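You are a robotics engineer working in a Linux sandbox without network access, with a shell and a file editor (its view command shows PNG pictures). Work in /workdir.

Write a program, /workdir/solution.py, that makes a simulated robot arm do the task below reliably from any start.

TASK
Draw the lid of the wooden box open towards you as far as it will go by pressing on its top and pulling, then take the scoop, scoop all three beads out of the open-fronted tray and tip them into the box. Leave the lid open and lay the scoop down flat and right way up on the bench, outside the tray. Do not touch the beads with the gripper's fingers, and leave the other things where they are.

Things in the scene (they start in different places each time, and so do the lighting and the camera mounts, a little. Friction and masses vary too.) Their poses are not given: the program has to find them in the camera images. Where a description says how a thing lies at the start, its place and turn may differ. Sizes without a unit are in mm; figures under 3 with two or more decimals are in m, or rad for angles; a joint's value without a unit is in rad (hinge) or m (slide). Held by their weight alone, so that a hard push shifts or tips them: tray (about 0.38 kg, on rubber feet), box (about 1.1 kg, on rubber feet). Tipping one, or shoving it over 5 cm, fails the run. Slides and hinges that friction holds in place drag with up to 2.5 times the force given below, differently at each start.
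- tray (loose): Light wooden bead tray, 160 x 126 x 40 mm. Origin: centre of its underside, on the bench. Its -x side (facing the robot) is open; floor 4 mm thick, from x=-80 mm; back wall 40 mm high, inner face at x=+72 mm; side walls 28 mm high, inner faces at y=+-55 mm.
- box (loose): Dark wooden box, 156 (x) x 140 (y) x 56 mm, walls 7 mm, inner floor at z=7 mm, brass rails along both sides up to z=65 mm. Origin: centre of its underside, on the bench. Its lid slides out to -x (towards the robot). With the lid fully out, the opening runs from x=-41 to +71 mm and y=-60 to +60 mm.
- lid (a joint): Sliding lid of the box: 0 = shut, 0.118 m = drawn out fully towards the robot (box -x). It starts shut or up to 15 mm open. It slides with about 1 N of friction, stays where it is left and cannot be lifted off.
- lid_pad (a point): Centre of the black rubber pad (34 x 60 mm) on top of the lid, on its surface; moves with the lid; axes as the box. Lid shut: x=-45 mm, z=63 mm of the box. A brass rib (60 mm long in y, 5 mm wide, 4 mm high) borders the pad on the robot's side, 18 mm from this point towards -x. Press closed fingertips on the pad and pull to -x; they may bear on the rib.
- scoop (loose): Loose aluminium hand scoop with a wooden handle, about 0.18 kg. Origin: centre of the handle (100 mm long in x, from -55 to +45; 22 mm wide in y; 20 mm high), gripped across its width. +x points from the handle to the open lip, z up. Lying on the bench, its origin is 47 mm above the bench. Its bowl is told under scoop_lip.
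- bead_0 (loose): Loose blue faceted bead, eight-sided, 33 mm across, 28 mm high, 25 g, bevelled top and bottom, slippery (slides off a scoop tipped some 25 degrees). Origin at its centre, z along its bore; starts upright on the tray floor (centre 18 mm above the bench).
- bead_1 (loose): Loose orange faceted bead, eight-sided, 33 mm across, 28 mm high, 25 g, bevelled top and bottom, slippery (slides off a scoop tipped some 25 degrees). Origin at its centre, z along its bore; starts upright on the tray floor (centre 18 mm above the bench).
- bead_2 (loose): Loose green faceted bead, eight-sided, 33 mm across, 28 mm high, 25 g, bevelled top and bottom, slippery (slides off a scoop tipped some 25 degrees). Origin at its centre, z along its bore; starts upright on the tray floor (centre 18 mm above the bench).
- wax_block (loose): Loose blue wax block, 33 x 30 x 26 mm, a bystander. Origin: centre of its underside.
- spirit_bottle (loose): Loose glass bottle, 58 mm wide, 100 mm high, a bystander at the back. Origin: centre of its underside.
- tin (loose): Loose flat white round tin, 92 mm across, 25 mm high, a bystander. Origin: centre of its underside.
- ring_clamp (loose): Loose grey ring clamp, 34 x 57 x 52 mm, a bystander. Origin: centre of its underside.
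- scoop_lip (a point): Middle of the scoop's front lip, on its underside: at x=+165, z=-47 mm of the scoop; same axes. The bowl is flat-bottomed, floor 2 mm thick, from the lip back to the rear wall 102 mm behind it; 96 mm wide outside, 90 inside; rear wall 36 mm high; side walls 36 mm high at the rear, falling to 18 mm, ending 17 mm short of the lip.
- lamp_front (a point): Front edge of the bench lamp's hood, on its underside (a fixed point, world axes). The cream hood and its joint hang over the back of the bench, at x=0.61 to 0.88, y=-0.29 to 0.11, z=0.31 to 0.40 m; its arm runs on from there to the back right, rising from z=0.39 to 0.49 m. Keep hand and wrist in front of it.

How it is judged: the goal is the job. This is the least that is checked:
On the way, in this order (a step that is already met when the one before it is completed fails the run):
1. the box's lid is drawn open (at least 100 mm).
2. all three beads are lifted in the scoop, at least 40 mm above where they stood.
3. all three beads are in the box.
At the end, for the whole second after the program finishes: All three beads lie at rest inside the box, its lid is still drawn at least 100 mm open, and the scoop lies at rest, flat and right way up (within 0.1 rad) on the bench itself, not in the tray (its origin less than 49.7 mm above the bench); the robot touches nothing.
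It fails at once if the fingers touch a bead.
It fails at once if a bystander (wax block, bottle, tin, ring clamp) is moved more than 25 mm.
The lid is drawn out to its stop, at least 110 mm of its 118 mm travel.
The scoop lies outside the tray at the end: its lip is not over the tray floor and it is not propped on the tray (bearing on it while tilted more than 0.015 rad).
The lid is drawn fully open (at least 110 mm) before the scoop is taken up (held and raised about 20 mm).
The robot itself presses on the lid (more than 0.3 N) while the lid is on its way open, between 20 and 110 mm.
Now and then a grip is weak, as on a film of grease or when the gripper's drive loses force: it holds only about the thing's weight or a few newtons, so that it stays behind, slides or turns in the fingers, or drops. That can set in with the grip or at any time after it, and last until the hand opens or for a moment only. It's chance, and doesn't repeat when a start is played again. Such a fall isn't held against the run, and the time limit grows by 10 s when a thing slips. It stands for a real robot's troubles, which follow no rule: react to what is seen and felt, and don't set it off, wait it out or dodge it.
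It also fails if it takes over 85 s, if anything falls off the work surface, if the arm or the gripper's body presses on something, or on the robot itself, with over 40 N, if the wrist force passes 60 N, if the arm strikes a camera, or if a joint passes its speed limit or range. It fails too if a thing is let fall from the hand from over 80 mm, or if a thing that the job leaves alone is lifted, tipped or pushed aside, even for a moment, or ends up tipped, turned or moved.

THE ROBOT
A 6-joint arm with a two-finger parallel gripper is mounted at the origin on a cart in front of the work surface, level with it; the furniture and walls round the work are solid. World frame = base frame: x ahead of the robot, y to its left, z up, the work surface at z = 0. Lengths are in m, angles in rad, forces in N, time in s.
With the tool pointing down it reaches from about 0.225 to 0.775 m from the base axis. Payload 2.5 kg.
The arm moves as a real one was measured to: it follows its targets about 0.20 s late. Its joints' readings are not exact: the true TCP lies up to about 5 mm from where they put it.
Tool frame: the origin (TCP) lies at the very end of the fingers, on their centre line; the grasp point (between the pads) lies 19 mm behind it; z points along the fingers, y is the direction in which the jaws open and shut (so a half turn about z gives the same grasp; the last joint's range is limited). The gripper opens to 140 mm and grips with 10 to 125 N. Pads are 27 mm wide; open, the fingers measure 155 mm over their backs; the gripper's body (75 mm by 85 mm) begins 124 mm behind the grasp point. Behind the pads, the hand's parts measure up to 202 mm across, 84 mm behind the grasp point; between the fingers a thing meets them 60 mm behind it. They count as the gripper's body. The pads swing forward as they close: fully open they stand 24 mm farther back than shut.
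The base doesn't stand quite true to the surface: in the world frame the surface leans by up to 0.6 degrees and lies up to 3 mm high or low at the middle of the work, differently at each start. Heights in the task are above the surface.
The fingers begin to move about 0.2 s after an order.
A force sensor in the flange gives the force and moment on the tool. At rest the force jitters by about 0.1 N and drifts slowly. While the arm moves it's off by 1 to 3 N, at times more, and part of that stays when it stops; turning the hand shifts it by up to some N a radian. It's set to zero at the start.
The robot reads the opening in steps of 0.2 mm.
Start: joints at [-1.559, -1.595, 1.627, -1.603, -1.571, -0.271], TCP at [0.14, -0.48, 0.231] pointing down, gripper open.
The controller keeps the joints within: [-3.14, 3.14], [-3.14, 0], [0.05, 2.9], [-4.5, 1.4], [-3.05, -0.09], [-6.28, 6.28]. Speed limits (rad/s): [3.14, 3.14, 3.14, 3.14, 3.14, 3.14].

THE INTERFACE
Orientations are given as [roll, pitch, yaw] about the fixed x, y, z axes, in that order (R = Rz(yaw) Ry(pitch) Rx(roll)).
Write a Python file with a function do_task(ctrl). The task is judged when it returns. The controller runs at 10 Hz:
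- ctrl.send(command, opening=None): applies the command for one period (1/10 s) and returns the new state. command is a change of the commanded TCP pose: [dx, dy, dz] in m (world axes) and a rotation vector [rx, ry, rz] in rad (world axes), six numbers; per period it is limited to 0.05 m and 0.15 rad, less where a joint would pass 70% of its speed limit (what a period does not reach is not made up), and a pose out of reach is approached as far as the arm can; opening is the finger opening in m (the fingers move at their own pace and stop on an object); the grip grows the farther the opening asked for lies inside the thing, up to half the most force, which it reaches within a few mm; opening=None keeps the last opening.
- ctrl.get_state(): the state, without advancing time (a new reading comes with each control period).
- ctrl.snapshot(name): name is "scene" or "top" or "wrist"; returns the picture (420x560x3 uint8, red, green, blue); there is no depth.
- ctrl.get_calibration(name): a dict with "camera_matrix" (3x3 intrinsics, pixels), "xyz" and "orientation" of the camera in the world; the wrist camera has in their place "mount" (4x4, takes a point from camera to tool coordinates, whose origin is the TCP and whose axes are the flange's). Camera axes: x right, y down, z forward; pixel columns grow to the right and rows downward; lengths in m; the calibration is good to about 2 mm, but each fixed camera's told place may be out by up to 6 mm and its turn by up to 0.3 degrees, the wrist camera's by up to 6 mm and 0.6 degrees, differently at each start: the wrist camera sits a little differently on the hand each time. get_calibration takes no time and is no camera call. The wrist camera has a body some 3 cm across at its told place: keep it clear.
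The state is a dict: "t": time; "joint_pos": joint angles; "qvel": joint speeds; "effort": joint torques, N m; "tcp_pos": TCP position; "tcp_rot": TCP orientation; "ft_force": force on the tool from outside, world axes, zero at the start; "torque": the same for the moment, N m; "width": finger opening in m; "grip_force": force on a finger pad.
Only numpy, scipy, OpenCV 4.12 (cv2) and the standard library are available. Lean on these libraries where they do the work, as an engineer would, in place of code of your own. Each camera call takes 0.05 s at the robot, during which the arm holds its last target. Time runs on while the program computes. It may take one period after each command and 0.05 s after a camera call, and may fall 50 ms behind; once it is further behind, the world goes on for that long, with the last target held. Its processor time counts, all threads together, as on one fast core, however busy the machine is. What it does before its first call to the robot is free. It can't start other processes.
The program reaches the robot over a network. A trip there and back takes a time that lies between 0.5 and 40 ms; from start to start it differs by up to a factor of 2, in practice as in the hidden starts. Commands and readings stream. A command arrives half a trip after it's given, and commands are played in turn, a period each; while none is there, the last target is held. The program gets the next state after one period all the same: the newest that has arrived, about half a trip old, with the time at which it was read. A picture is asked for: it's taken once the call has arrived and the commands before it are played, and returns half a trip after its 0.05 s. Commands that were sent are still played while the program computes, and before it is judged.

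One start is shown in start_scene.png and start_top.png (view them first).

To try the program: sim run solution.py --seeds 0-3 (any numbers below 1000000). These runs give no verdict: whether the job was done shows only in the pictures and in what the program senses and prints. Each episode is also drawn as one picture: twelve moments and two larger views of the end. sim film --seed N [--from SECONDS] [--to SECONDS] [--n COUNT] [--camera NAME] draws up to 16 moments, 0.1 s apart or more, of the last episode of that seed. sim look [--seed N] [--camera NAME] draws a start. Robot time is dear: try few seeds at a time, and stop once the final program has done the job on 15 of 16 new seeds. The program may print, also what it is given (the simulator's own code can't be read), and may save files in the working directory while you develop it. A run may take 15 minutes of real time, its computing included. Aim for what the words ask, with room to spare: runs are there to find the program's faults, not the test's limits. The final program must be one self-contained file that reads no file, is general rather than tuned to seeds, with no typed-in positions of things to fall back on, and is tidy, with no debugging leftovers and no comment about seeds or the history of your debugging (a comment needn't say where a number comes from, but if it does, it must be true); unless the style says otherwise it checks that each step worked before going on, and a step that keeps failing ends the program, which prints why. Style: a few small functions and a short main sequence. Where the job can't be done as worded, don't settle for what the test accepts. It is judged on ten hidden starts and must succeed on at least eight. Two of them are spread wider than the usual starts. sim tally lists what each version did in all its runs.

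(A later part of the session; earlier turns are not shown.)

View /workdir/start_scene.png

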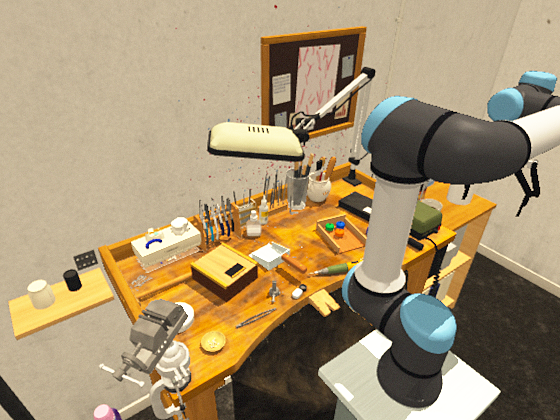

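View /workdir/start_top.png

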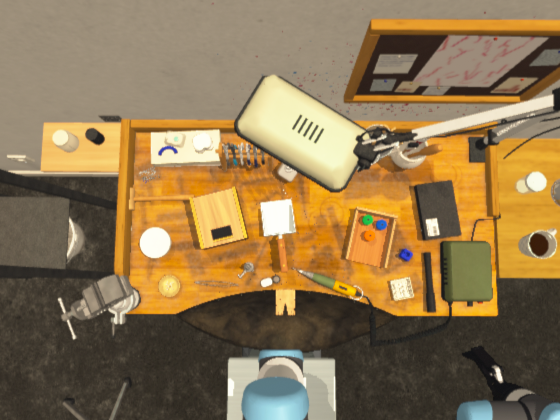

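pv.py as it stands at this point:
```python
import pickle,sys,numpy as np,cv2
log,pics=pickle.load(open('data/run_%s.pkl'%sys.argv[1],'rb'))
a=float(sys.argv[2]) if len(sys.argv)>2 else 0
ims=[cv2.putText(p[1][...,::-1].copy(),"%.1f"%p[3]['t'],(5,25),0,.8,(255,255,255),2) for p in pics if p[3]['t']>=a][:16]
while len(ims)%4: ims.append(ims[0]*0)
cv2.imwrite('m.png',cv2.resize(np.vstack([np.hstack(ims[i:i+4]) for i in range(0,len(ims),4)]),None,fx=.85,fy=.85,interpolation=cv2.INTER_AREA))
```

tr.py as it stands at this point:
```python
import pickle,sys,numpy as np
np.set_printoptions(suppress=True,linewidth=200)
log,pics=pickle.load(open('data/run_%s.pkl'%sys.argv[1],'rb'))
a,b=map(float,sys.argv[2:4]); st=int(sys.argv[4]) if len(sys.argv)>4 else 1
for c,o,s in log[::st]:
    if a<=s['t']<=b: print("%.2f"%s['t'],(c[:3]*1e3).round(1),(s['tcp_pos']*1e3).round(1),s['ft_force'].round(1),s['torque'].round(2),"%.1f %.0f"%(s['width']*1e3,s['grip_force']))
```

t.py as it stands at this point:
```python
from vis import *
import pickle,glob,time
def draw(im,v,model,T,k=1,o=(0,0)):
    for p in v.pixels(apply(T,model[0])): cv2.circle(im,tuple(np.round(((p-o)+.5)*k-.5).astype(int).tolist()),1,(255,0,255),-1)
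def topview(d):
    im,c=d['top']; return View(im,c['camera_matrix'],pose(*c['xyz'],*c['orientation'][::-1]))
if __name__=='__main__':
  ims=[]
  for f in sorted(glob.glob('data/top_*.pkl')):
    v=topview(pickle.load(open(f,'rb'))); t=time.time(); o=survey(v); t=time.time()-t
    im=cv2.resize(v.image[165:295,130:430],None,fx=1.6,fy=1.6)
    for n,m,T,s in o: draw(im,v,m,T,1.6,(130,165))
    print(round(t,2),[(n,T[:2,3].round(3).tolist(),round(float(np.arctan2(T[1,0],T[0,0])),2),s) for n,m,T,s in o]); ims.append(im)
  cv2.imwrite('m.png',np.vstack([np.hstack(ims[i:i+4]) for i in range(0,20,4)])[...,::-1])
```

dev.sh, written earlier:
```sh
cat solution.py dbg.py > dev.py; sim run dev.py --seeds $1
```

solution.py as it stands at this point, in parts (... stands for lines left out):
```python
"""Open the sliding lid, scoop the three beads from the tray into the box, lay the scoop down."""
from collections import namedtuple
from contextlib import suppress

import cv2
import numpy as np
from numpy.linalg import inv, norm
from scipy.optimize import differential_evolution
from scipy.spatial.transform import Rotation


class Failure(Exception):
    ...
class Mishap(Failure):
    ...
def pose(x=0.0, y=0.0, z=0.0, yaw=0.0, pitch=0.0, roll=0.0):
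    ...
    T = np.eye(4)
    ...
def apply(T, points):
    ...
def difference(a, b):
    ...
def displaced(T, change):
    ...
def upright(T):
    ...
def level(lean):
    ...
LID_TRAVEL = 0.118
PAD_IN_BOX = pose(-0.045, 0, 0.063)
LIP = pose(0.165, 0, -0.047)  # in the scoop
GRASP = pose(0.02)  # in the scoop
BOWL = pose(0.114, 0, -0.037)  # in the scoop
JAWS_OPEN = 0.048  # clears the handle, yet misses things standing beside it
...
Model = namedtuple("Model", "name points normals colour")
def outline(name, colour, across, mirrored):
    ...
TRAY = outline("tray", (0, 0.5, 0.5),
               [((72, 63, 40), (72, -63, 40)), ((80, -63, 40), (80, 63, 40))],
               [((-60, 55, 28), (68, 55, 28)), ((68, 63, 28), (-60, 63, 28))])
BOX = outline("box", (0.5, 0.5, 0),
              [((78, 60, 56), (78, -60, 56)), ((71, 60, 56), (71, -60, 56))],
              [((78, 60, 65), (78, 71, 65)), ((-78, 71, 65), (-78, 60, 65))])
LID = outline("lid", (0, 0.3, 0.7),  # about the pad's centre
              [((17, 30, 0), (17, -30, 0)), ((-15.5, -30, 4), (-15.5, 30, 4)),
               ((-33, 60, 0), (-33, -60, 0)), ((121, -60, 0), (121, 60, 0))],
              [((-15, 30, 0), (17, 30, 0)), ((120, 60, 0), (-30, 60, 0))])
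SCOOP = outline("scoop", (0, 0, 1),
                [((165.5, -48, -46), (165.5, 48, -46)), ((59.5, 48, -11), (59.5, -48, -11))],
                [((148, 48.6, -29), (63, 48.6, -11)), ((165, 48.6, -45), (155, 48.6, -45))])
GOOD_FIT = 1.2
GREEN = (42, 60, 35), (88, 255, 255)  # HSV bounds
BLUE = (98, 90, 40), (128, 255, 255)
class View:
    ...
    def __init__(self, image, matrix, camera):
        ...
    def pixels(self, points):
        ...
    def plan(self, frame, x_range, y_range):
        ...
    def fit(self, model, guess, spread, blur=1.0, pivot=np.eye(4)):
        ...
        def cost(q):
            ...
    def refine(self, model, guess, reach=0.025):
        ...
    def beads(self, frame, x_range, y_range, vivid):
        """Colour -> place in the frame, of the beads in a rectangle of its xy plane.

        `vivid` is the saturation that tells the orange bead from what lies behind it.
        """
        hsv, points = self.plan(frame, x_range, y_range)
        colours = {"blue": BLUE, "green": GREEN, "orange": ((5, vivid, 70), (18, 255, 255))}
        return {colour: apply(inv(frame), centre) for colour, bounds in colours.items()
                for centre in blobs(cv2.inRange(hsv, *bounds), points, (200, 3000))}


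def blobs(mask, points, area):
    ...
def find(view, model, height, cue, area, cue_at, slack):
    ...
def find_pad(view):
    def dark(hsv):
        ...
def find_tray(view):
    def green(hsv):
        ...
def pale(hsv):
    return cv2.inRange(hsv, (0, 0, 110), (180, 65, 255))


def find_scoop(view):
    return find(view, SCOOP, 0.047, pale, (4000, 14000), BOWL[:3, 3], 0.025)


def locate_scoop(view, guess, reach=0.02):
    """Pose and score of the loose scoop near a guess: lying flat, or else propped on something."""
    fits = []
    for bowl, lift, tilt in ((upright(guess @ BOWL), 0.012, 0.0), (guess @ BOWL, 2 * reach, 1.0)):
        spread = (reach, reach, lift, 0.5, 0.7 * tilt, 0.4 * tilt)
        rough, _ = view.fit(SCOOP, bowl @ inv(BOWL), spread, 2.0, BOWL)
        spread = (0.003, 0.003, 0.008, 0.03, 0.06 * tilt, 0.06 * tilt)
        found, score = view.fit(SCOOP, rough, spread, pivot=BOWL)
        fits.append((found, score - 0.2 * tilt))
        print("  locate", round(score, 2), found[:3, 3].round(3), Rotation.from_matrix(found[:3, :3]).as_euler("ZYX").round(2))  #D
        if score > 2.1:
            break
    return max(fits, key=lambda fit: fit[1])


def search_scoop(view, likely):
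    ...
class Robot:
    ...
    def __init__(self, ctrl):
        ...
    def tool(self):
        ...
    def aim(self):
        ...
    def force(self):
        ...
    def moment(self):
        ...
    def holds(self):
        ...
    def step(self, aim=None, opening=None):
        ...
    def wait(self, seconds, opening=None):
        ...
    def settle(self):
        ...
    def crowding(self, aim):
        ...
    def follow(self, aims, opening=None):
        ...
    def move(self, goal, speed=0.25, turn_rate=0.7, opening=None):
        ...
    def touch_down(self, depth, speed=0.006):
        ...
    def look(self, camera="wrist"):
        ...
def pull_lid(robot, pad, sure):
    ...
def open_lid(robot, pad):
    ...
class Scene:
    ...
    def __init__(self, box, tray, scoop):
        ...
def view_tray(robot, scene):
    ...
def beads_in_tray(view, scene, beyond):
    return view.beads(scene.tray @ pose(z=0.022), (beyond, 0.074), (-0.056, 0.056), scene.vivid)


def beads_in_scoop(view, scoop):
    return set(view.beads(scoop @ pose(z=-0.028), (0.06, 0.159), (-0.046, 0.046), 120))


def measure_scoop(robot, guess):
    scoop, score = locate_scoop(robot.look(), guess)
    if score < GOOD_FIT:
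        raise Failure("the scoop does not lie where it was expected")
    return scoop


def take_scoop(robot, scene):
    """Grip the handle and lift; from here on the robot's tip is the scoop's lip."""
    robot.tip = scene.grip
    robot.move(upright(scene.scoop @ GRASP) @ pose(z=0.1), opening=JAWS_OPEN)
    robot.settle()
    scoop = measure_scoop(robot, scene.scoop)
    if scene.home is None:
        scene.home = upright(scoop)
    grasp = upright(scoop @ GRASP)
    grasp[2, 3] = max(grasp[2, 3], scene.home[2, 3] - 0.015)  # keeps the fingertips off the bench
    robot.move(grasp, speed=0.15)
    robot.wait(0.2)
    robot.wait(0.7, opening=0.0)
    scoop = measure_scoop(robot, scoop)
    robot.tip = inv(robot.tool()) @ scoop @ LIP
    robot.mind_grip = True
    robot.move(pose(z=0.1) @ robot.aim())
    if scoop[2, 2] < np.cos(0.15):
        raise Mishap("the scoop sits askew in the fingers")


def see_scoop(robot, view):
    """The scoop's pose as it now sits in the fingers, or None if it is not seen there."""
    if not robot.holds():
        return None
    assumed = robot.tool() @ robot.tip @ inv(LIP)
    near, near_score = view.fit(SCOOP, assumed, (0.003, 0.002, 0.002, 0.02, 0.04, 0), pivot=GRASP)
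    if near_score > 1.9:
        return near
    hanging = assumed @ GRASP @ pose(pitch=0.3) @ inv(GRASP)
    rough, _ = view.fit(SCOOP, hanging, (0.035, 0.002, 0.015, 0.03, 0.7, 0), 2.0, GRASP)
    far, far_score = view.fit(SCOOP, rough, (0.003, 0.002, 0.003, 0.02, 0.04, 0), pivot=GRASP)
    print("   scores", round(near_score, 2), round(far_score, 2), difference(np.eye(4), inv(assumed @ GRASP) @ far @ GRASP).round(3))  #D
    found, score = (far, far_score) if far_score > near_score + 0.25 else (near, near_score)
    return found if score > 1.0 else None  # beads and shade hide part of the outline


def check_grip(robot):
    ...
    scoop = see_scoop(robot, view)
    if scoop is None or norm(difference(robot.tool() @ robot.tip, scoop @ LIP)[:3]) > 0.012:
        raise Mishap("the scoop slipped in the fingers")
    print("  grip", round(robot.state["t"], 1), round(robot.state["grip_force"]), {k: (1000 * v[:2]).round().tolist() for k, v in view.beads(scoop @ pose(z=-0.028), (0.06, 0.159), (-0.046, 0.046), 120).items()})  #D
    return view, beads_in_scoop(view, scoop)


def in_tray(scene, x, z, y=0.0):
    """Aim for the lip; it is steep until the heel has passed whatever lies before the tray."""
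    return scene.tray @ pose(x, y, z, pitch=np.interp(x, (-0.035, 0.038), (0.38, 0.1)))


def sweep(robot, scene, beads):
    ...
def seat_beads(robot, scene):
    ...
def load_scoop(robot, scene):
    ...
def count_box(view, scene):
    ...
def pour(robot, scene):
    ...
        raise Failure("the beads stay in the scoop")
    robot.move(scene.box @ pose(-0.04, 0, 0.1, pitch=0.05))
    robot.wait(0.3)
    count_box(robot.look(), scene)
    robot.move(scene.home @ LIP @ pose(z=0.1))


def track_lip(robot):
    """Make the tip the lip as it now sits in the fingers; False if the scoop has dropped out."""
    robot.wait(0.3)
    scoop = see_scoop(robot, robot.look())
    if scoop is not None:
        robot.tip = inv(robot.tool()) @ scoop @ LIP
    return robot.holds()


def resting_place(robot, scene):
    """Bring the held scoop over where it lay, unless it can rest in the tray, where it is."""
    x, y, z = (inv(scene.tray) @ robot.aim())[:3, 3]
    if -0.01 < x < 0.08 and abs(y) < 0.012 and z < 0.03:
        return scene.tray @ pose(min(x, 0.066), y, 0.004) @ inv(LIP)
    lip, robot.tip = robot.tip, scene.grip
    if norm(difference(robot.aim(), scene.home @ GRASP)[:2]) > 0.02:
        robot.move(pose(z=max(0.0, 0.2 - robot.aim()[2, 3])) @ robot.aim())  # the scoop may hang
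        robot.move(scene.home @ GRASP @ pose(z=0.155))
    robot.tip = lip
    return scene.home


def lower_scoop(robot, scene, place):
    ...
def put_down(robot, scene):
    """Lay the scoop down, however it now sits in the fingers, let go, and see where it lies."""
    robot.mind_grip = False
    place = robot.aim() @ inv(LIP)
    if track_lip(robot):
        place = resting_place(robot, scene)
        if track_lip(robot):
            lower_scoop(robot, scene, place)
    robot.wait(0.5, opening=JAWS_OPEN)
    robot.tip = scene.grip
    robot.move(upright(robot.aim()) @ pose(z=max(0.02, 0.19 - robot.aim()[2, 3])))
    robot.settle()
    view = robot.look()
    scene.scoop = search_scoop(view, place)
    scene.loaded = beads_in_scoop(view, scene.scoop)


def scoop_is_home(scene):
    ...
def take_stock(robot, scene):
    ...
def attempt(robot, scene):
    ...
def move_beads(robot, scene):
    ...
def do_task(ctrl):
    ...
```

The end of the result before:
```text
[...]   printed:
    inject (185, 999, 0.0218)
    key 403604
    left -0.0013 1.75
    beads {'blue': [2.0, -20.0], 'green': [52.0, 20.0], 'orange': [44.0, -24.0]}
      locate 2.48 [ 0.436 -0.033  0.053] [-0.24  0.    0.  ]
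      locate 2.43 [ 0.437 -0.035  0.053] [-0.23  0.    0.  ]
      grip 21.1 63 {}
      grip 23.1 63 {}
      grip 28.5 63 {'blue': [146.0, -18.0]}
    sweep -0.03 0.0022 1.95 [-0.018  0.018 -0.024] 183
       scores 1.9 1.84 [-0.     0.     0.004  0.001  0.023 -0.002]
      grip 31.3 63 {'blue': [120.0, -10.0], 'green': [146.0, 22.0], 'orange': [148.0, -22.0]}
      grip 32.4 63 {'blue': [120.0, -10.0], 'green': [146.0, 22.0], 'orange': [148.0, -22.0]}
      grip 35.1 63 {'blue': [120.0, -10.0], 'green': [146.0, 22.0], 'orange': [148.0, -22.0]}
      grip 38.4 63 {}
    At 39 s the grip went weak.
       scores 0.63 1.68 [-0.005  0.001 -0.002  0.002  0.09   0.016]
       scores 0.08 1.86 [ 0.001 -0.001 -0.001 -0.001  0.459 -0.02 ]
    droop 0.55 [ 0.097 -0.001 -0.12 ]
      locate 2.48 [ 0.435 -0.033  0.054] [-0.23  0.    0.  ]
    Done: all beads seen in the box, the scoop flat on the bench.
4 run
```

```bash
cd /workdir; python3 pv.py 385267 19; cp m.png m1.png; python3 pv.py 394874 36; python3 tr.py 420729 36 37.6;  python3 tr.py 394874 47.5 50; python3 tr.py 385267 24 27 3
```

View /workdir/m1.png

View /workdir/m.png

```text
36.02 [ 0.  -0.  -2.8] [520.3  24.3  41.6] [-0.3  5.7  0.7] [-0.07  0.64  0.1 ] 48.1 0
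36.12 [0. 0. 0.] [520.2  24.3  34.3] [0.  5.4 1. ] [-0.07  0.66  0.1 ] 48.1 0
36.23 [0. 0. 0.] [520.1  24.3  30.7] [-0.2  6.2  1.2] [-0.07  0.64  0.1 ] 48.1 0
36.33 [0. 0. 0.] [520.1  24.3  29.1] [-0.2  5.9  1.7] [-0.07  0.63  0.1 ] 48.1 0
36.42 [0. 0. 0.] [520.1  24.3  28.6] [0.2 5.9 1.9] [-0.07  0.62  0.1 ] 48.1 0
36.52 [0. 0. 0.] [520.1  24.3  28.4] [-0.8 -2.3  1.7] [-1.58  0.75 -0.44] 29.8 0
36.62 [0. 0. 0.] [520.3  24.3  28.5] [-0.6  6.1  4. ] [0.08 0.47 0.14] 19.8 64
36.73 [0. 0. 0.] [520.4  24.3  28.5] [-0.7  6.3  4.5] [0.06 0.55 0.13] 19.8 64
36.83 [0. 0. 0.] [520.2  24.3  28.4] [0.2 6.  1.1] [-0.03  0.56  0.12] 21.4 18
36.92 [0. 0. 0.] [520.2  24.3  28.3] [0.6 5.9 1.5] [-0.02  0.52  0.12] 21.7 8
37.09 [0.  0.  4.3] [520.2  24.4  28.4] [0.5 5.7 1.1] [-0.05  0.51  0.11] 21.7 7
37.19 [0. 0. 0.] [520.   24.3  29.7] [0.1 6.2 0.3] [-0.05  0.69  0.12] 21.7 7
37.29 [0. 0. 0.] [520.1  24.3  31.3] [0.4 6.3 0.6] [-0.03  0.68  0.12] 21.7 7
37.39 [0. 0. 0.] [520.1  24.4  32.1] [0.3 6.8 0.3] [-0.03  0.68  0.12] 21.7 7
37.57 [0. 0. 0.] [520.1  24.3  32.4] [0.5 6.2 0.2] [-0.06  0.64  0.11] 21.7 7
47.59 [0. 0. 0.] [ 415.5 -316.8  134.2] [-1.6 -1.1 -1.1] [-0.11  0.87 -0.01] 48.1 0
47.69 [0. 0. 0.] [ 415.3 -316.9  130.8] [-2.  -0.6 -1. ] [-0.11  0.87 -0.01] 48.1 0
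47.79 [0. 0. 0.] [ 415.3 -316.9  129.4] [-1.8 -0.5 -0.6] [-0.11  0.85 -0.01] 48.1 0
47.89 [0. 0. 0.] [ 415.2 -316.9  128.8] [-1.4  0.  -0.4] [-0.11  0.84 -0.  ] 48.1 0
47.99 [0. 0. 0.] [ 415.2 -316.9  128.6] [-1.5  0.  -0.7] [-0.11  0.85 -0.  ] 29.8 0
48.09 [0. 0. 0.] [ 415.2 -316.9  128.5] [-1.5 -0.1 -0.6] [-0.11  0.85  0.  ] 4.8 0
48.19 [0. 0. 0.] [ 415.2 -316.9  128.5] [-1.4  0.  -0.5] [-0.11  0.84  0.01] 0.0 0
48.29 [0. 0. 0.] [ 415.2 -316.9  128.6] [-1.7  0.  -0.5] [-0.11  0.84  0.  ] 0.0 0
48.39 [0. 0. 0.] [ 415.2 -316.9  128.5] [-1.6  0.  -0.5] [-0.11  0.84  0.  ] 0.0 0
48.77 [0.  0.  4.3] [ 415.2 -316.9  128.5] [-1.5  0.  -0.8] [-0.11  0.86  0.  ] 0.0 0
48.88 [0. 0. 0.] [ 415.2 -316.9  130. ] [-1.6  0.1 -0.8] [-0.1   0.85 -0.  ] 0.0 0
48.98 [0. 0. 0.] [ 415.2 -316.9  131.6] [-1.4 -0.2 -1. ] [-0.11  0.84 -0.  ] 0.0 0
49.08 [0. 0. 0.] [ 415.2 -317.   132.3] [-1.6 -0.1 -1. ] [-0.11  0.85  0.  ] 0.0 0
49.24 [0. 0. 0.] [ 415.2 -316.9  132.7] [-1.3 -0.3 -1.1] [-0.11  0.85  0.  ] 0.0 0
49.34 [0. 0. 0.] [ 415.2 -316.9  132.8] [-1.5 -0.5 -1. ] [-0.11  0.85  0.  ] 0.0 0
49.44 [0. 0. 0.] [ 415.2 -316.9  132.8] [-1.2 -0.6 -1.2] [-0.11  0.85 -0.  ] 18.1 0
49.54 [0. 0. 0.] [ 415.2 -316.9  132.8] [-1.4 -0.2 -0.9] [-0.1   0.85 -0.01] 43.3 0
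49.64 [0. 0. 0.] [ 415.2 -316.9  132.8] [-1.3 -0.4 -1. ] [-0.11  0.85 -0.01] 48.1 0
49.74 [0.  0.  4.2] [ 415.2 -316.9  132.9] [-1.3 -0.5 -1.2] [-0.11  0.87 -0.  ] 48.1 0
49.84 [0.  0.  9.9] [ 415.2 -316.9  134.4] [-1.3 -0.5 -1.8] [-0.11  0.89 -0.  ] 48.1 0
49.94 [ 0.   0.  11.9] [ 415.2 -316.9  139.4] [-1.2  0.  -2.1] [-0.11  0.89  0.  ] 48.1 0
```

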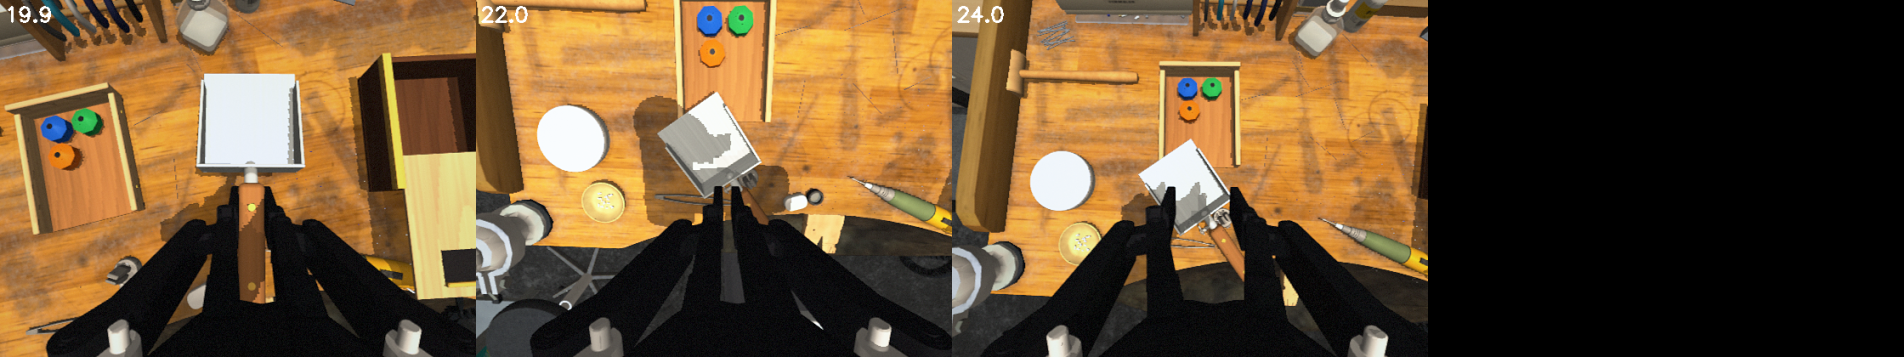

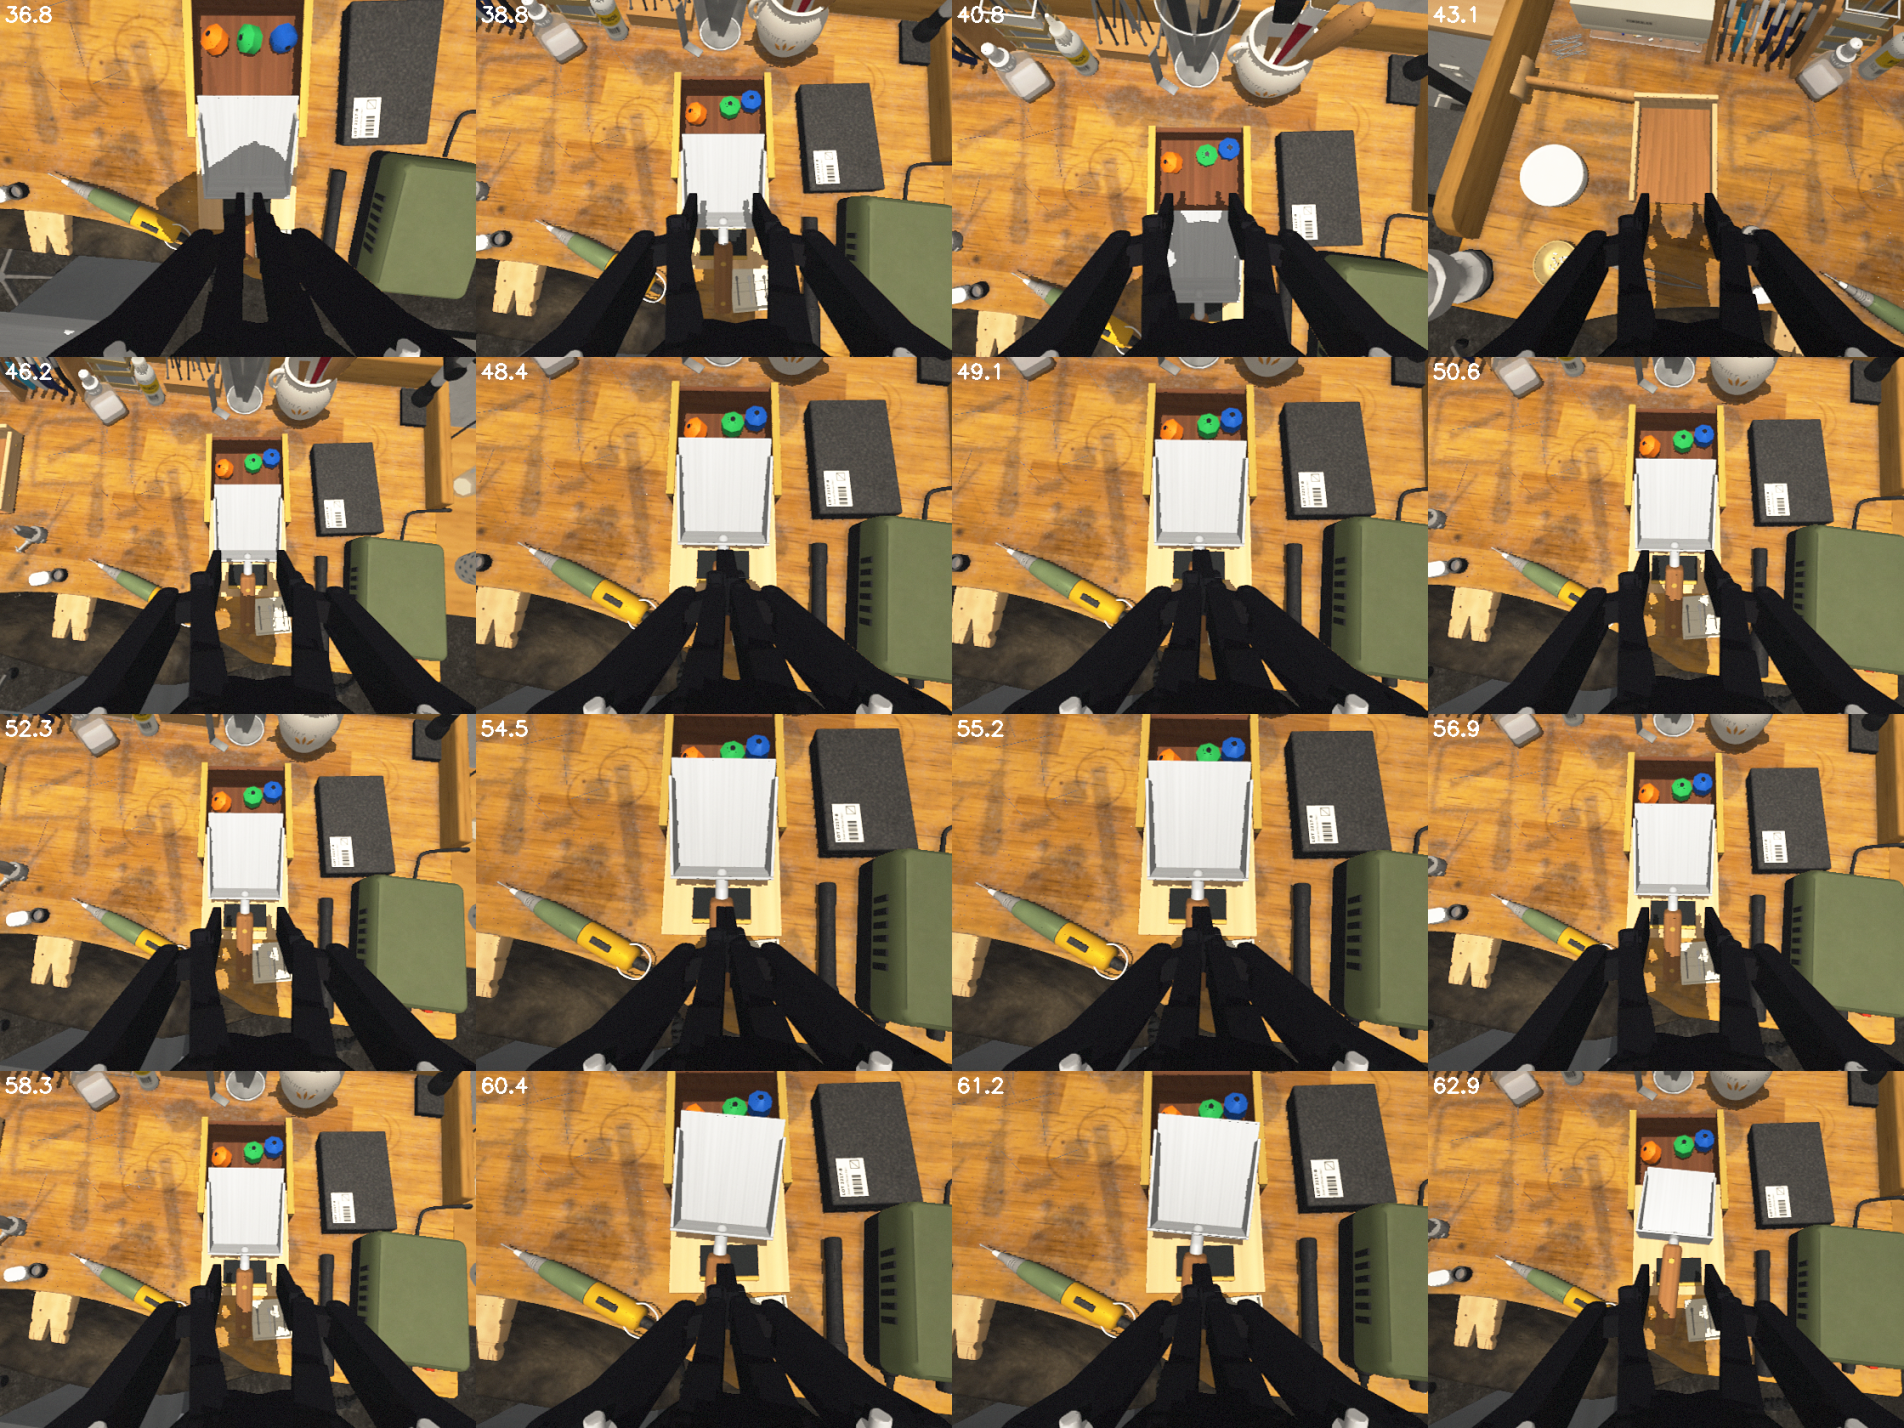

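```bash
cd /workdir; cp data/run_394874.pkl data/drop_a.pkl; cp data/run_385267.pkl data/drop_b.pkl; cat > c3.py <<'E'
import pickle,time,solution as S
from solution import *
from t import draw
np.set_printoptions(suppress=True,linewidth=200)
def views(f,ts):
    return [View(im,c['camera_matrix'],pose(*s['tcp_pos'],*s['tcp_rot'][::-1])@c['mount']) for n,im,c,s in pickle.load(open(f,'rb'))[1] if any(abs(s['t']-t)<.15 for t in ts)]
V=[(v,(.49,-.31)) for v in views('data/drop_a.pkl',(38.8,46.2,48.4,52.3,58.3,62.9))]+[(v,(.46,.2)) for v in views('data/drop_b.pkl',(22,24))]
def loc(v,p):
    out=[]
    for pitch in (-.5,0,.5):
      for yaw in (-.5,.5):
        r,_=v.fit(SCOOP,pose(*p,yaw,pitch)@inv(BOWL),(.025,.025,.055,.55,.3,.3),2.0,BOWL)
        out.append(v.fit(SCOOP,r,(.004,.004,.012,.04,.12,.08),pivot=BOWL))
    return out
ims=[]
for v,c in V:
    hsv,pts=v.plan(pose(z=.06),(.3,.73),(-.42,.42)); p=min(blobs(pale(hsv),pts,(2000,25000)),key=lambda p:norm(p[:2]-c))
    t=time.time(); o=loc(v,p); T,s=max(o,key=lambda f:f[1])
    print(round(time.time()-t,1),[round(float(f[1]),2) for f in o],T[:3,3].round(3),Rotation.from_matrix(T[:3,:3]).as_euler('ZYX').round(2))
    im=cv2.resize(v.image[40:360,140:420],None,fx=1.6,fy=1.6); draw(im,v,(np.vstack([SCOOP.points,np.linspace((-.055,0,.01),(.045,0,.01),12)]),),T,1.6,(140,40)); ims.append(im)
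cv2.imwrite('m.png',np.vstack([np.hstack(ims[:4]),np.hstack(ims[4:8])])[...,::-1])
E
python3 c3.py
```

View /workdir/m.png

```text
1.2 [1.65, 1.43, 1.51, 1.75, 0.94, 1.53] [ 0.393 -0.317  0.156] [ 0.11  0.09 -0.02]
1.3 [1.99, 2.02, 1.94, 2.04, 1.59, 1.61] [ 0.385 -0.317  0.16 ] [ 0.11  0.04 -0.01]
1.0 [2.21, 2.26, 1.91, 1.94, 1.24, 1.28] [ 0.379 -0.32   0.076] [ 0.11 -0.51  0.02]
1.1 [2.01, 1.97, 1.96, 1.94, 1.54, 1.63] [ 0.375 -0.311  0.085] [ 0.15 -0.45 -0.26]
1.0 [1.98, 2.15, 1.96, 2.14, 1.54, 1.62] [ 0.372 -0.315  0.102] [ 0.1  -0.37 -0.07]
1.2 [2.35, 1.48, 2.2, 2.19, 1.85, 1.51] [ 0.412 -0.305  0.033] [ 0.   -0.22  0.04]
0.9 [1.99, 2.34, 1.99, 2.33, 1.73, 1.7] [0.372 0.111 0.027] [ 0.64 -0.32 -0.02]
0.9 [1.76, 2.14, 1.88, 1.86, 1.73, 1.83] [0.374 0.111 0.027] [ 0.65 -0.32  0.03]
```

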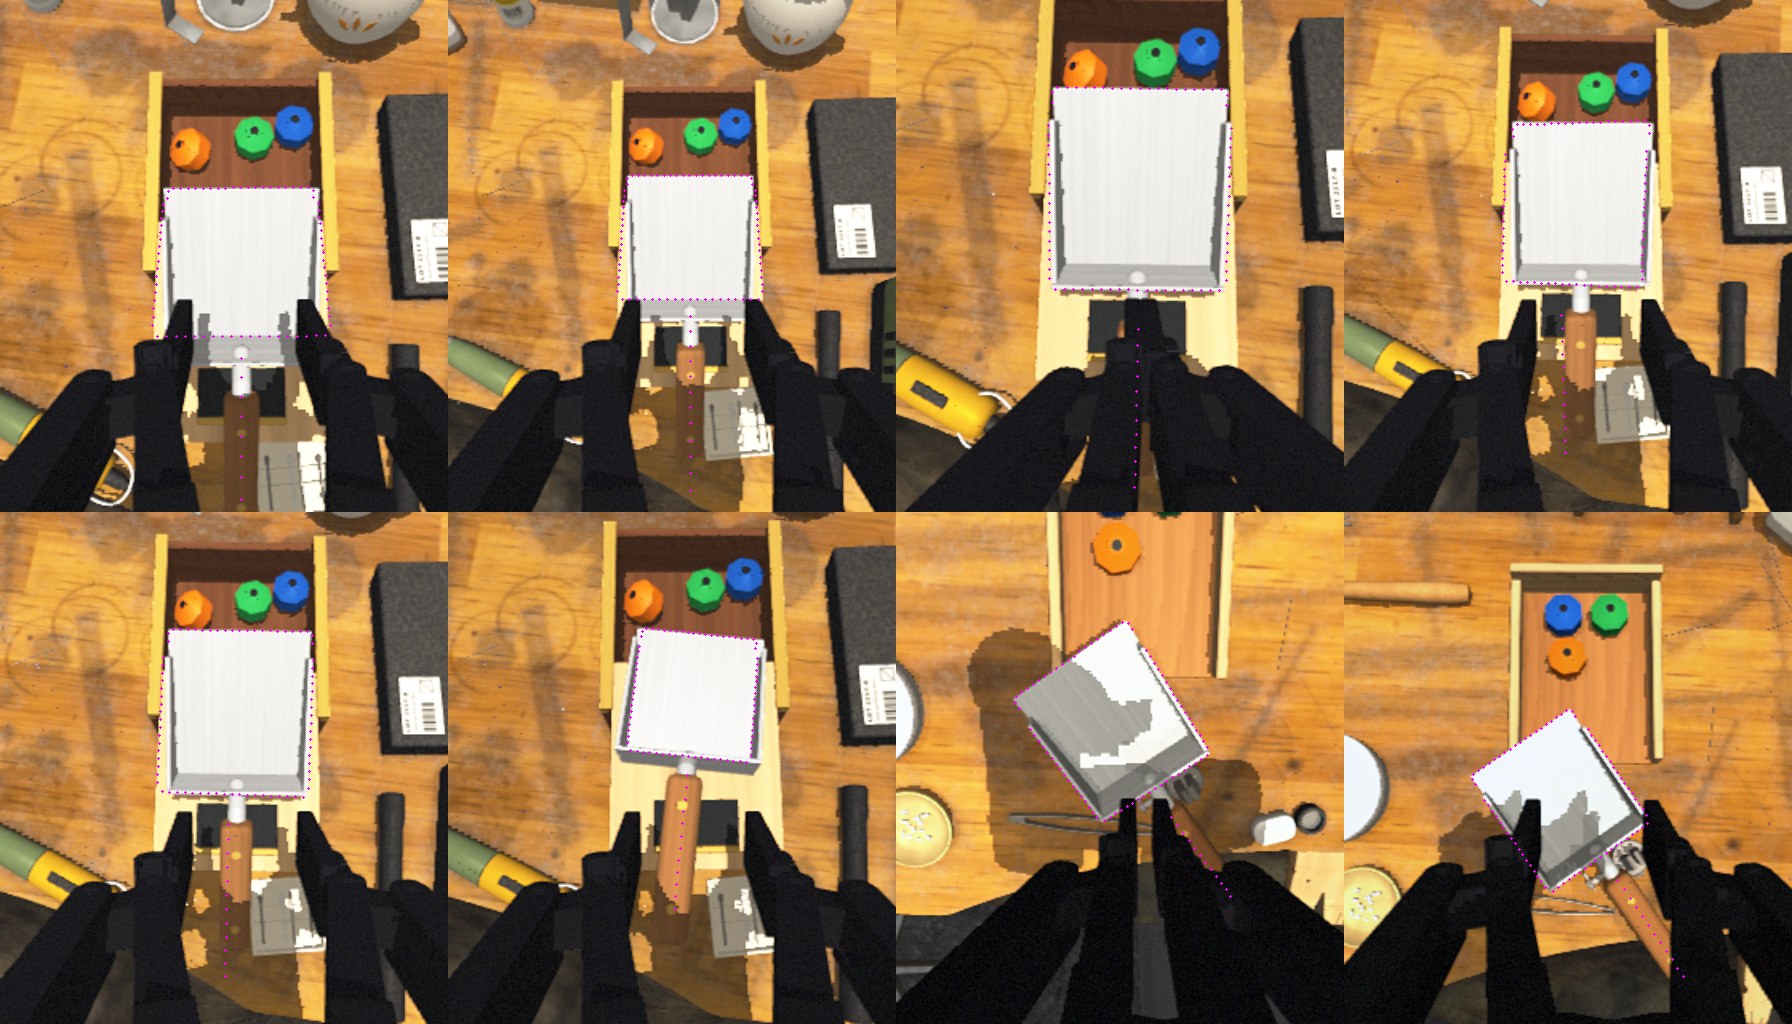

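```bash
cd /workdir; python3 - <<'E'
s=open('c3.py').read()
s=s.replace("def loc(v,p):\n","""def loc(v,p):
    h=cv2.cvtColor(v.image,cv2.COLOR_RGB2HSV).astype('f4')
    g=np.clip(255-3*h[...,1],0,255)*np.clip((h[...,2]-40)/40,0,1)
    v=View(np.dstack([g,g,W*g+(1-W)*v.image[...,2]]).astype('f4'),v.matrix,v.camera)
""").replace("ims=[]\n","ims=[]; import sys; W=float(sys.argv[1])\n")
open('c4.py','w').write(s)
E
python3 c4.py 1; python3 c4.py .6
```

View /workdir/m.png

```text
1.2 [2.31, 2.28, 1.61, 1.76, 1.57, 1.61] [ 0.379 -0.319  0.075] [ 0.11 -0.5   0.  ]
1.0 [2.65, 2.64, 2.5, 2.54, 1.72, 1.81] [ 0.379 -0.319  0.074] [ 0.11 -0.5   0.  ]
1.2 [2.97, 2.97, 2.31, 2.4, 1.48, 1.49] [ 0.381 -0.319  0.065] [ 0.12 -0.59  0.  ]
1.0 [2.94, 2.94, 2.56, 2.65, 1.54, 1.7] [ 0.381 -0.319  0.065] [ 0.12 -0.59 -0.03]
0.9 [2.93, 2.94, 2.53, 2.6, 1.54, 1.67] [ 0.381 -0.319  0.064] [ 0.11 -0.6   0.01]
0.9 [2.74, 2.74, 2.72, 2.73, 2.1, 1.84] [ 0.39  -0.305  0.096] [ 0.01 -0.11 -0.  ]
0.9 [2.22, 2.74, 2.24, 2.74, 2.18, 2.14] [0.372 0.111 0.025] [ 0.64 -0.33 -0.03]
0.8 [1.74, 2.51, 1.96, 2.51, 1.96, 1.64] [0.374 0.111 0.029] [ 0.64 -0.29  0.04]
1.2 [2.08, 2.0, 1.55, 2.0, 1.54, 1.54] [ 0.378 -0.319  0.081] [ 0.11 -0.46 -0.  ]
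0.9 [2.4, 2.4, 2.04, 2.1, 1.67, 1.7] [ 0.38  -0.32   0.071] [ 0.13 -0.54 -0.03]
1.2 [2.78, 2.78, 2.18, 1.88, 1.39, 1.38] [ 0.381 -0.32   0.066] [ 0.11 -0.59  0.02]
1.1 [2.72, 2.71, 2.38, 2.38, 1.54, 1.67] [ 0.38  -0.319  0.069] [ 0.12 -0.57 -0.02]
1.1 [2.73, 2.73, 2.35, 2.39, 1.51, 1.65] [ 0.38  -0.319  0.069] [ 0.12 -0.56 -0.  ]
1.1 [2.4, 2.4, 2.38, 2.38, 1.94, 1.93] [ 0.39  -0.305  0.097] [ 0.   -0.11 -0.01]
1.1 [2.07, 2.6, 2.13, 2.6, 1.95, 2.0] [0.372 0.111 0.028] [ 0.64 -0.3  -0.02]
1.1 [1.8, 2.38, 1.81, 2.38, 1.82, 1.84] [0.374 0.111 0.025] [ 0.65 -0.32  0.02]
```

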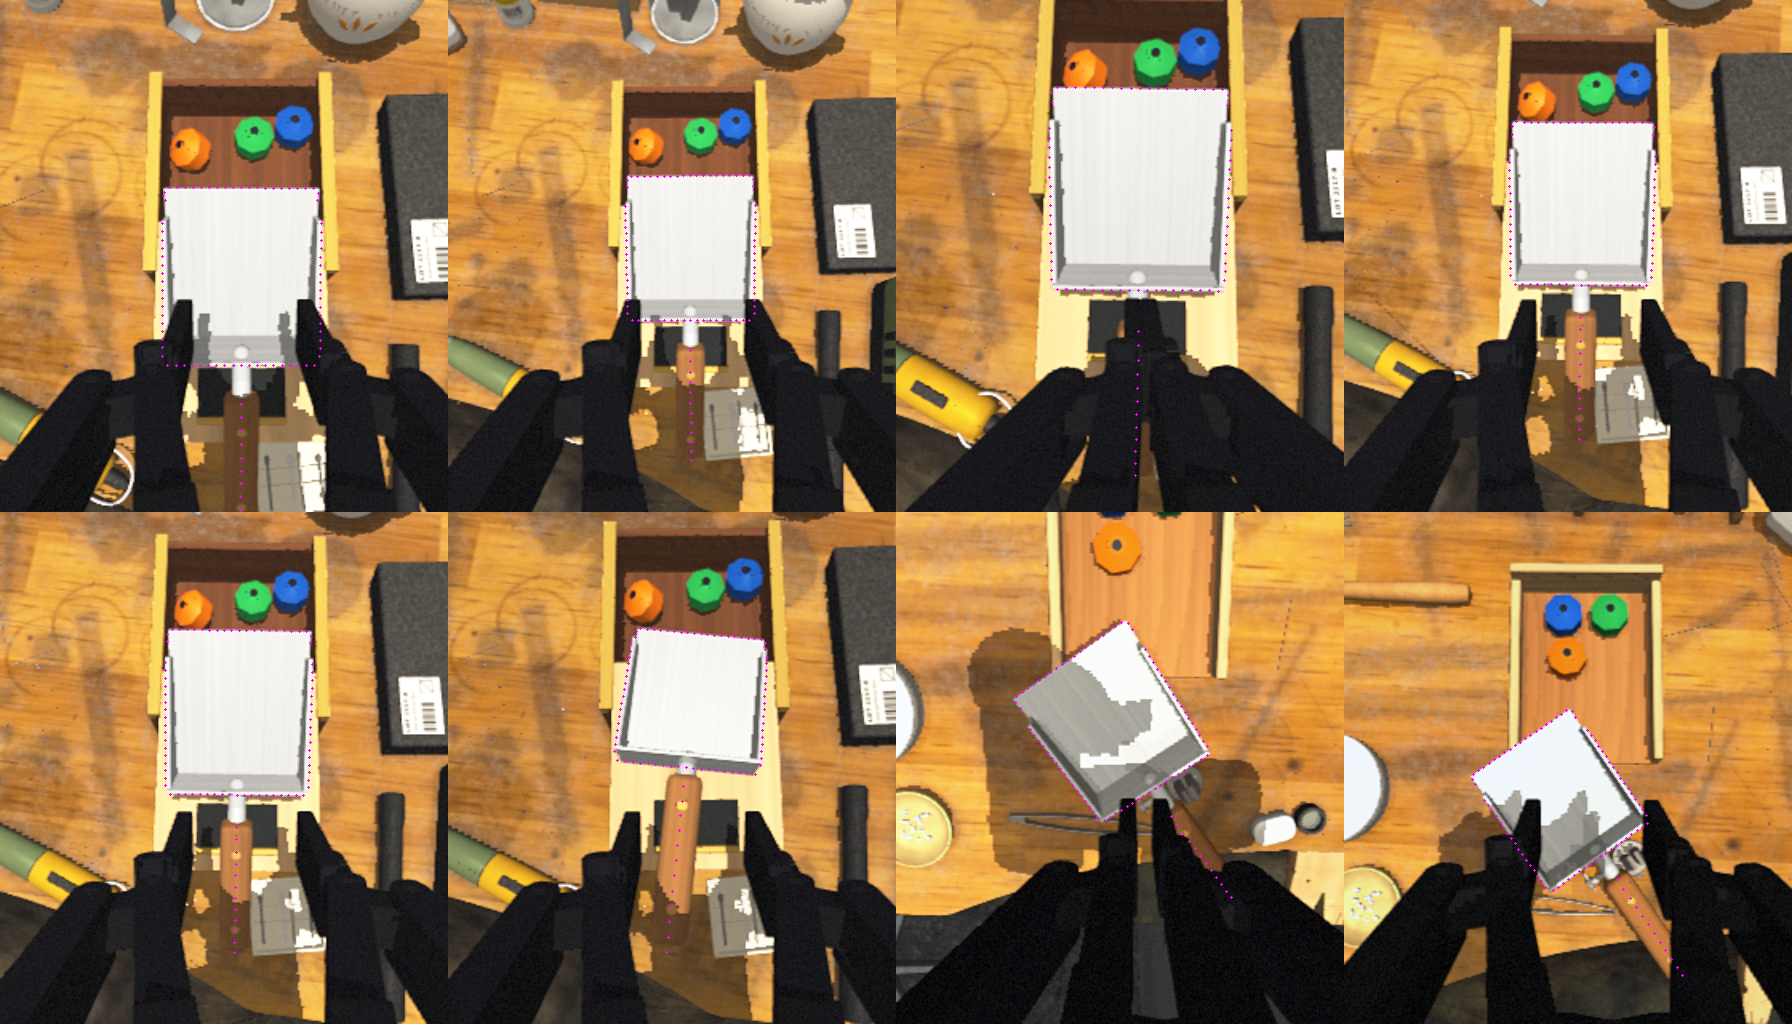

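```bash
cd /workdir; python3 - <<'E'
s=open('solution.py').read()
def R(a,b):
    global s
    assert a in s,a
    s=s.replace(a,b)
def B(a,b,new):
    global s
    i=s.index(a); j=s.index(b,i) if b else len(s); s=s[:i]+new+s[j:]
B("def locate_scoop","# ------",'''def propped_scoop(view, bowl):
    """Pose of a scoop that lies askew, from the outline of its bowl, which is grey even in shade."""
    _, saturation, value = cv2.split(cv2.cvtColor(view.image, cv2.COLOR_RGB2HSV).astype(np.float32))
    grey = np.clip(255 - 3 * saturation, 0, 255) * np.clip(value / 40 - 1, 0, 1)
    view = View(np.dstack([grey] * 3), view.matrix, view.camera)
    fits = []
    for yaw, pitch in product((-0.5, 0.5), (-0.5, 0.0, 0.5)):
        start = pose(*bowl, yaw, pitch) @ inv(BOWL)
        rough, _ = view.fit(SCOOP, start, (0.025, 0.025, 0.055, 0.55, 0.3, 0.3), 2.0, BOWL)
        fits.append(view.fit(SCOOP, rough, (0.004, 0.004, 0.012, 0.04, 0.12, 0.08), pivot=BOWL))
    scoop, score = max(fits, key=lambda fit: fit[1])
    print("  propped", round(score, 2), scoop[:3, 3].round(3), Rotation.from_matrix(scoop[:3, :3]).as_euler("ZYX").round(2))  #D
    if score < 1.6:
        raise Failure("cannot tell how the scoop lies")
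    return scoop


def locate_scoop(view, likely):
    """Pose of the loose scoop: flat where it is likely to be, or else the nearest grey patch."""
    bowl = upright(likely @ BOWL)
    bowl[2, 3] = 0.012
    rough, _ = view.fit(SCOOP, bowl @ inv(BOWL), (0.025, 0.025, 0.012, 0.3, 0, 0), 2.0, BOWL)
    scoop, score = view.fit(SCOOP, rough, (0.003, 0.003, 0.008, 0.03, 0, 0), pivot=BOWL)
    print("  locate", round(score, 2), scoop[:3, 3].round(3))  #D
    if score > 1.5:
        return scoop
    hsv, points = view.plan(pose(z=0.06), (0.3, 0.73), (-0.42, 0.42))
    patches = blobs(pale(hsv), points, (2000, 25000))
    if not patches:
        raise Failure("cannot find the scoop again")
    return propped_scoop(view, min(patches, key=lambda p: norm(p - bowl[:3, 3])))


''')
R("from contextlib import suppress\n","from contextlib import suppress\nfrom itertools import product\n")
B("def measure_scoop","def take_scoop","")
R("measure_scoop(robot, scene.scoop)","locate_scoop(robot.look(), scene.scoop)")
R("measure_scoop(robot, scoop)","locate_scoop(robot.look(), scoop)")
R("search_scoop(view, place)","locate_scoop(view, place)")
R("(18, 255, 255)","(20, 255, 255)")
R('''    robot.wait(0.7, opening=0.0)
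''','''    robot.wait(0.7, opening=0.0)
    if not robot.holds():
        raise Mishap("the fingers missed the handle")
''')
B("def see_scoop","def in_tray",'''def held_scoop(robot, view):
    """Pose and score of the scoop as it now sits in the fingers."""
    assumed = robot.tool() @ robot.tip @ inv(LIP)
    close = (0.003, 0.002, 0.003, 0.02, 0.04, 0)
    near = view.fit(SCOOP, assumed, close, pivot=GRASP)
    if near[1] > 1.9:
        return near
    hanging = assumed @ GRASP @ pose(pitch=0.3) @ inv(GRASP)
    rough, _ = view.fit(SCOOP, hanging, (0.035, 0.002, 0.015, 0.03, 0.75, 0), 2.0, GRASP)
    far = view.fit(SCOOP, rough, close, pivot=GRASP)
    print("   scores", round(near[1], 2), round(far[1], 2), difference(np.eye(4), inv(assumed @ GRASP) @ far[0] @ GRASP).round(3))  #D
    return far if far[1] > near[1] + 0.25 else near


def check_grip(robot):
    """Look that the scoop has not moved in the fingers; returns the view and the beads in it."""
    view = robot.look()
    scoop, score = held_scoop(robot, view)
    if score < 1.0 or norm(difference(robot.tool() @ robot.tip, scoop @ LIP)[:3]) > 0.012:
        raise Mishap("the scoop slipped in the fingers")
    print("  grip", round(robot.state["t"], 1), {k: (1000 * v[:2]).round().tolist() for k, v in view.beads(scoop @ pose(z=-0.028), (0.06, 0.159), (-0.046, 0.046), 120).items()})  #D
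    return view, beads_in_scoop(view, scoop)


''')
B("def track_lip","def resting_place",'''def track_lip(robot):
    """Make the tip the lip as it now sits in the fingers; False if the scoop has dropped out."""
    robot.wait(0.3)
    if robot.holds():
        robot.tip = inv(robot.tool()) @ held_scoop(robot, robot.look())[0] @ LIP
    return robot.holds()


''')
R("    place = robot.aim() @ inv(LIP)\n","    place = robot.target @ scene.grip @ inv(GRASP)\n")
open('solution.py','w').write(s)
E
echo '{394874:(160,3,.03)}' > inject.txt; sh dev.sh 3,7-13 > out.txt; grep -v "  find\|drawn\|fit \|  grip\|locate 2\|inject None\|printed\|scores 1.[4-9]" out.txt
```

```text
seed 3: ran (60.97 s, 2.91 s of it while the program computed)
  peaks (forces smoothed over 0.04 s; joint_speed as a share of its limit): {'wrist_N': 27.05, 'joint_speed': 0.4}
    inject (160, 3, 0.03)
    key 394874
    left -0.0008 1.31
    beads {'blue': [46.0, -22.0], 'green': [-2.0, -2.0], 'orange': [48.0, 20.0]}
    sweep -0.034 0.0106 1.94 [-0.028  0.002  0.03 ] 182
    At 37 s the grip went weak.
      locate 1.33 [ 0.433 -0.316  0.054]
      propped 2.56 [ 0.424 -0.316  0.1  ] [ 0.12 -0.06 -0.  ]
    beads {}
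      locate 1.66 [ 0.436 -0.315  0.057]
    At 48 s the hand ran into something.
      locate 1.61 [ 0.444 -0.314  0.062]
      locate 1.66 [ 0.441 -0.314  0.061]
    At 53 s the hand ran into something.
      locate 1.65 [ 0.444 -0.314  0.061]
      locate 1.64 [ 0.443 -0.315  0.061]
    At 57 s the hand ran into something.
      locate 1.64 [ 0.445 -0.314  0.061]
    Stopped: four grips on the scoop ended in a mishap.
seed 7: ran (46.87 s, 1.12 s of it while the program computed)
  peaks (forces smoothed over 0.04 s; joint_speed as a share of its limit): {'wrist_N': 7.03, 'joint_speed': 0.5}
    key 402720
    left -0.0019 1.72
    beads {'blue': [44.0, 22.0], 'green': [48.0, -20.0], 'orange': [-2.0, 14.0]}
    sweep -0.034 0.0034 1.93 [ 0.028 -0.02   0.006] 188
    droop 0.005 [ 0.146  0.003 -0.05 ]
    Done: all beads seen in the box, the scoop flat on the bench.
seed 8: ran (47.8 s, 1.31 s of it while the program computed)
  peaks (forces smoothed over 0.04 s; joint_speed as a share of its limit): {'wrist_N': 9.79, 'joint_speed': 0.53}
    key 389111
    left -0.0016 1.97
    beads {'blue': [42.0, 22.0], 'green': [42.0, -22.0], 'orange': [2.0, 2.0]}
    sweep -0.03 0.0034 2.0 [ 0.038 -0.026  0.006] 194
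    droop 0.013 [ 0.146  0.001 -0.05 ]
    Done: all beads seen in the box, the scoop flat on the bench.
seed 9: ran (52.54 s, 1.57 s of it while the program computed)
  peaks (forces smoothed over 0.04 s; joint_speed as a share of its limit): {'wrist_N': 8.87, 'joint_speed': 0.48}
    key 392774
    left -0.0023 1.52
    beads {'blue': [44.0, -24.0], 'green': [42.0, 20.0], 'orange': [-2.0, -12.0]}
    sweep -0.034 0.003 1.65 [-0.026  0.02 ] 188
    droop 0.01 [ 0.145 -0.002 -0.05 ]
    beads {}
    Finished, but out of sight (under the lid, or spilt): orange.
seed 10: ran (45.13 s, 0.77 s of it while the program computed)
  peaks (forces smoothed over 0.04 s; joint_speed as a share of its limit): {'wrist_N': 8.57, 'joint_speed': 0.48}
    key 407950
    left -0.0018 1.85
    beads {'blue': [50.0, 20.0], 'green': [2.0, 16.0], 'orange': [42.0, -22.0]}
    sweep -0.03 0.0041 1.8 [ 0.022  0.01  -0.022] 191
    droop 0.021 [ 0.145  0.005 -0.05 ]
    Done: all beads seen in the box, the scoop flat on the bench.
seed 11: ran (45.59 s, 1.27 s of it while the program computed)
  peaks (forces smoothed over 0.04 s; joint_speed as a share of its limit): {'wrist_N': 8.21, 'joint_speed': 0.54}
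    key 380114
    left -0.0011 1.72
    beads {'blue': [44.0, 22.0], 'green': [46.0, -22.0], 'orange': [6.0, 0.0]}
    sweep -0.026 0.0051 1.9 [ 0.032 -0.03   0.   ] 185
    droop 0.013 [ 0.146 -0.002 -0.05 ]
    Done: all beads seen in the box, the scoop flat on the bench.
seed 12: ran (50.77 s, 0.88 s of it while the program computed)
  peaks (forces smoothed over 0.04 s; joint_speed as a share of its limit): {'wrist_N': 6.37, 'joint_speed': 0.51}
    key 379582
    left -0.0028 1.81
    beads {'blue': [44.0, 22.0], 'green': [48.0, -20.0], 'orange': [2.0, -10.0]}
    sweep -0.03 0.0027 1.79 [ 0.022 -0.022 -0.006] 178
    droop 0.003 [ 0.145  0.001 -0.05 ]
    beads {}
    Finished, but out of sight (under the lid, or spilt): orange.
seed 13: ran (48.21 s, 0.92 s of it while the program computed)
  peaks (forces smoothed over 0.04 s; joint_speed as a share of its limit): {'wrist_N': 9.94, 'joint_speed': 0.44}
    key 417448
    left -0.0025 1.48
    beads {'blue': [44.0, -22.0], 'green': [52.0, 20.0], 'orange': [0.0, 10.0]}
    sweep -0.032 0.0029 1.67 [-0.022  0.02   0.004] 181
    droop 0.007 [ 0.145 -0.003 -0.05 ]
    Done: all beads seen in the box, the scoop flat on the bench.
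8 run
```

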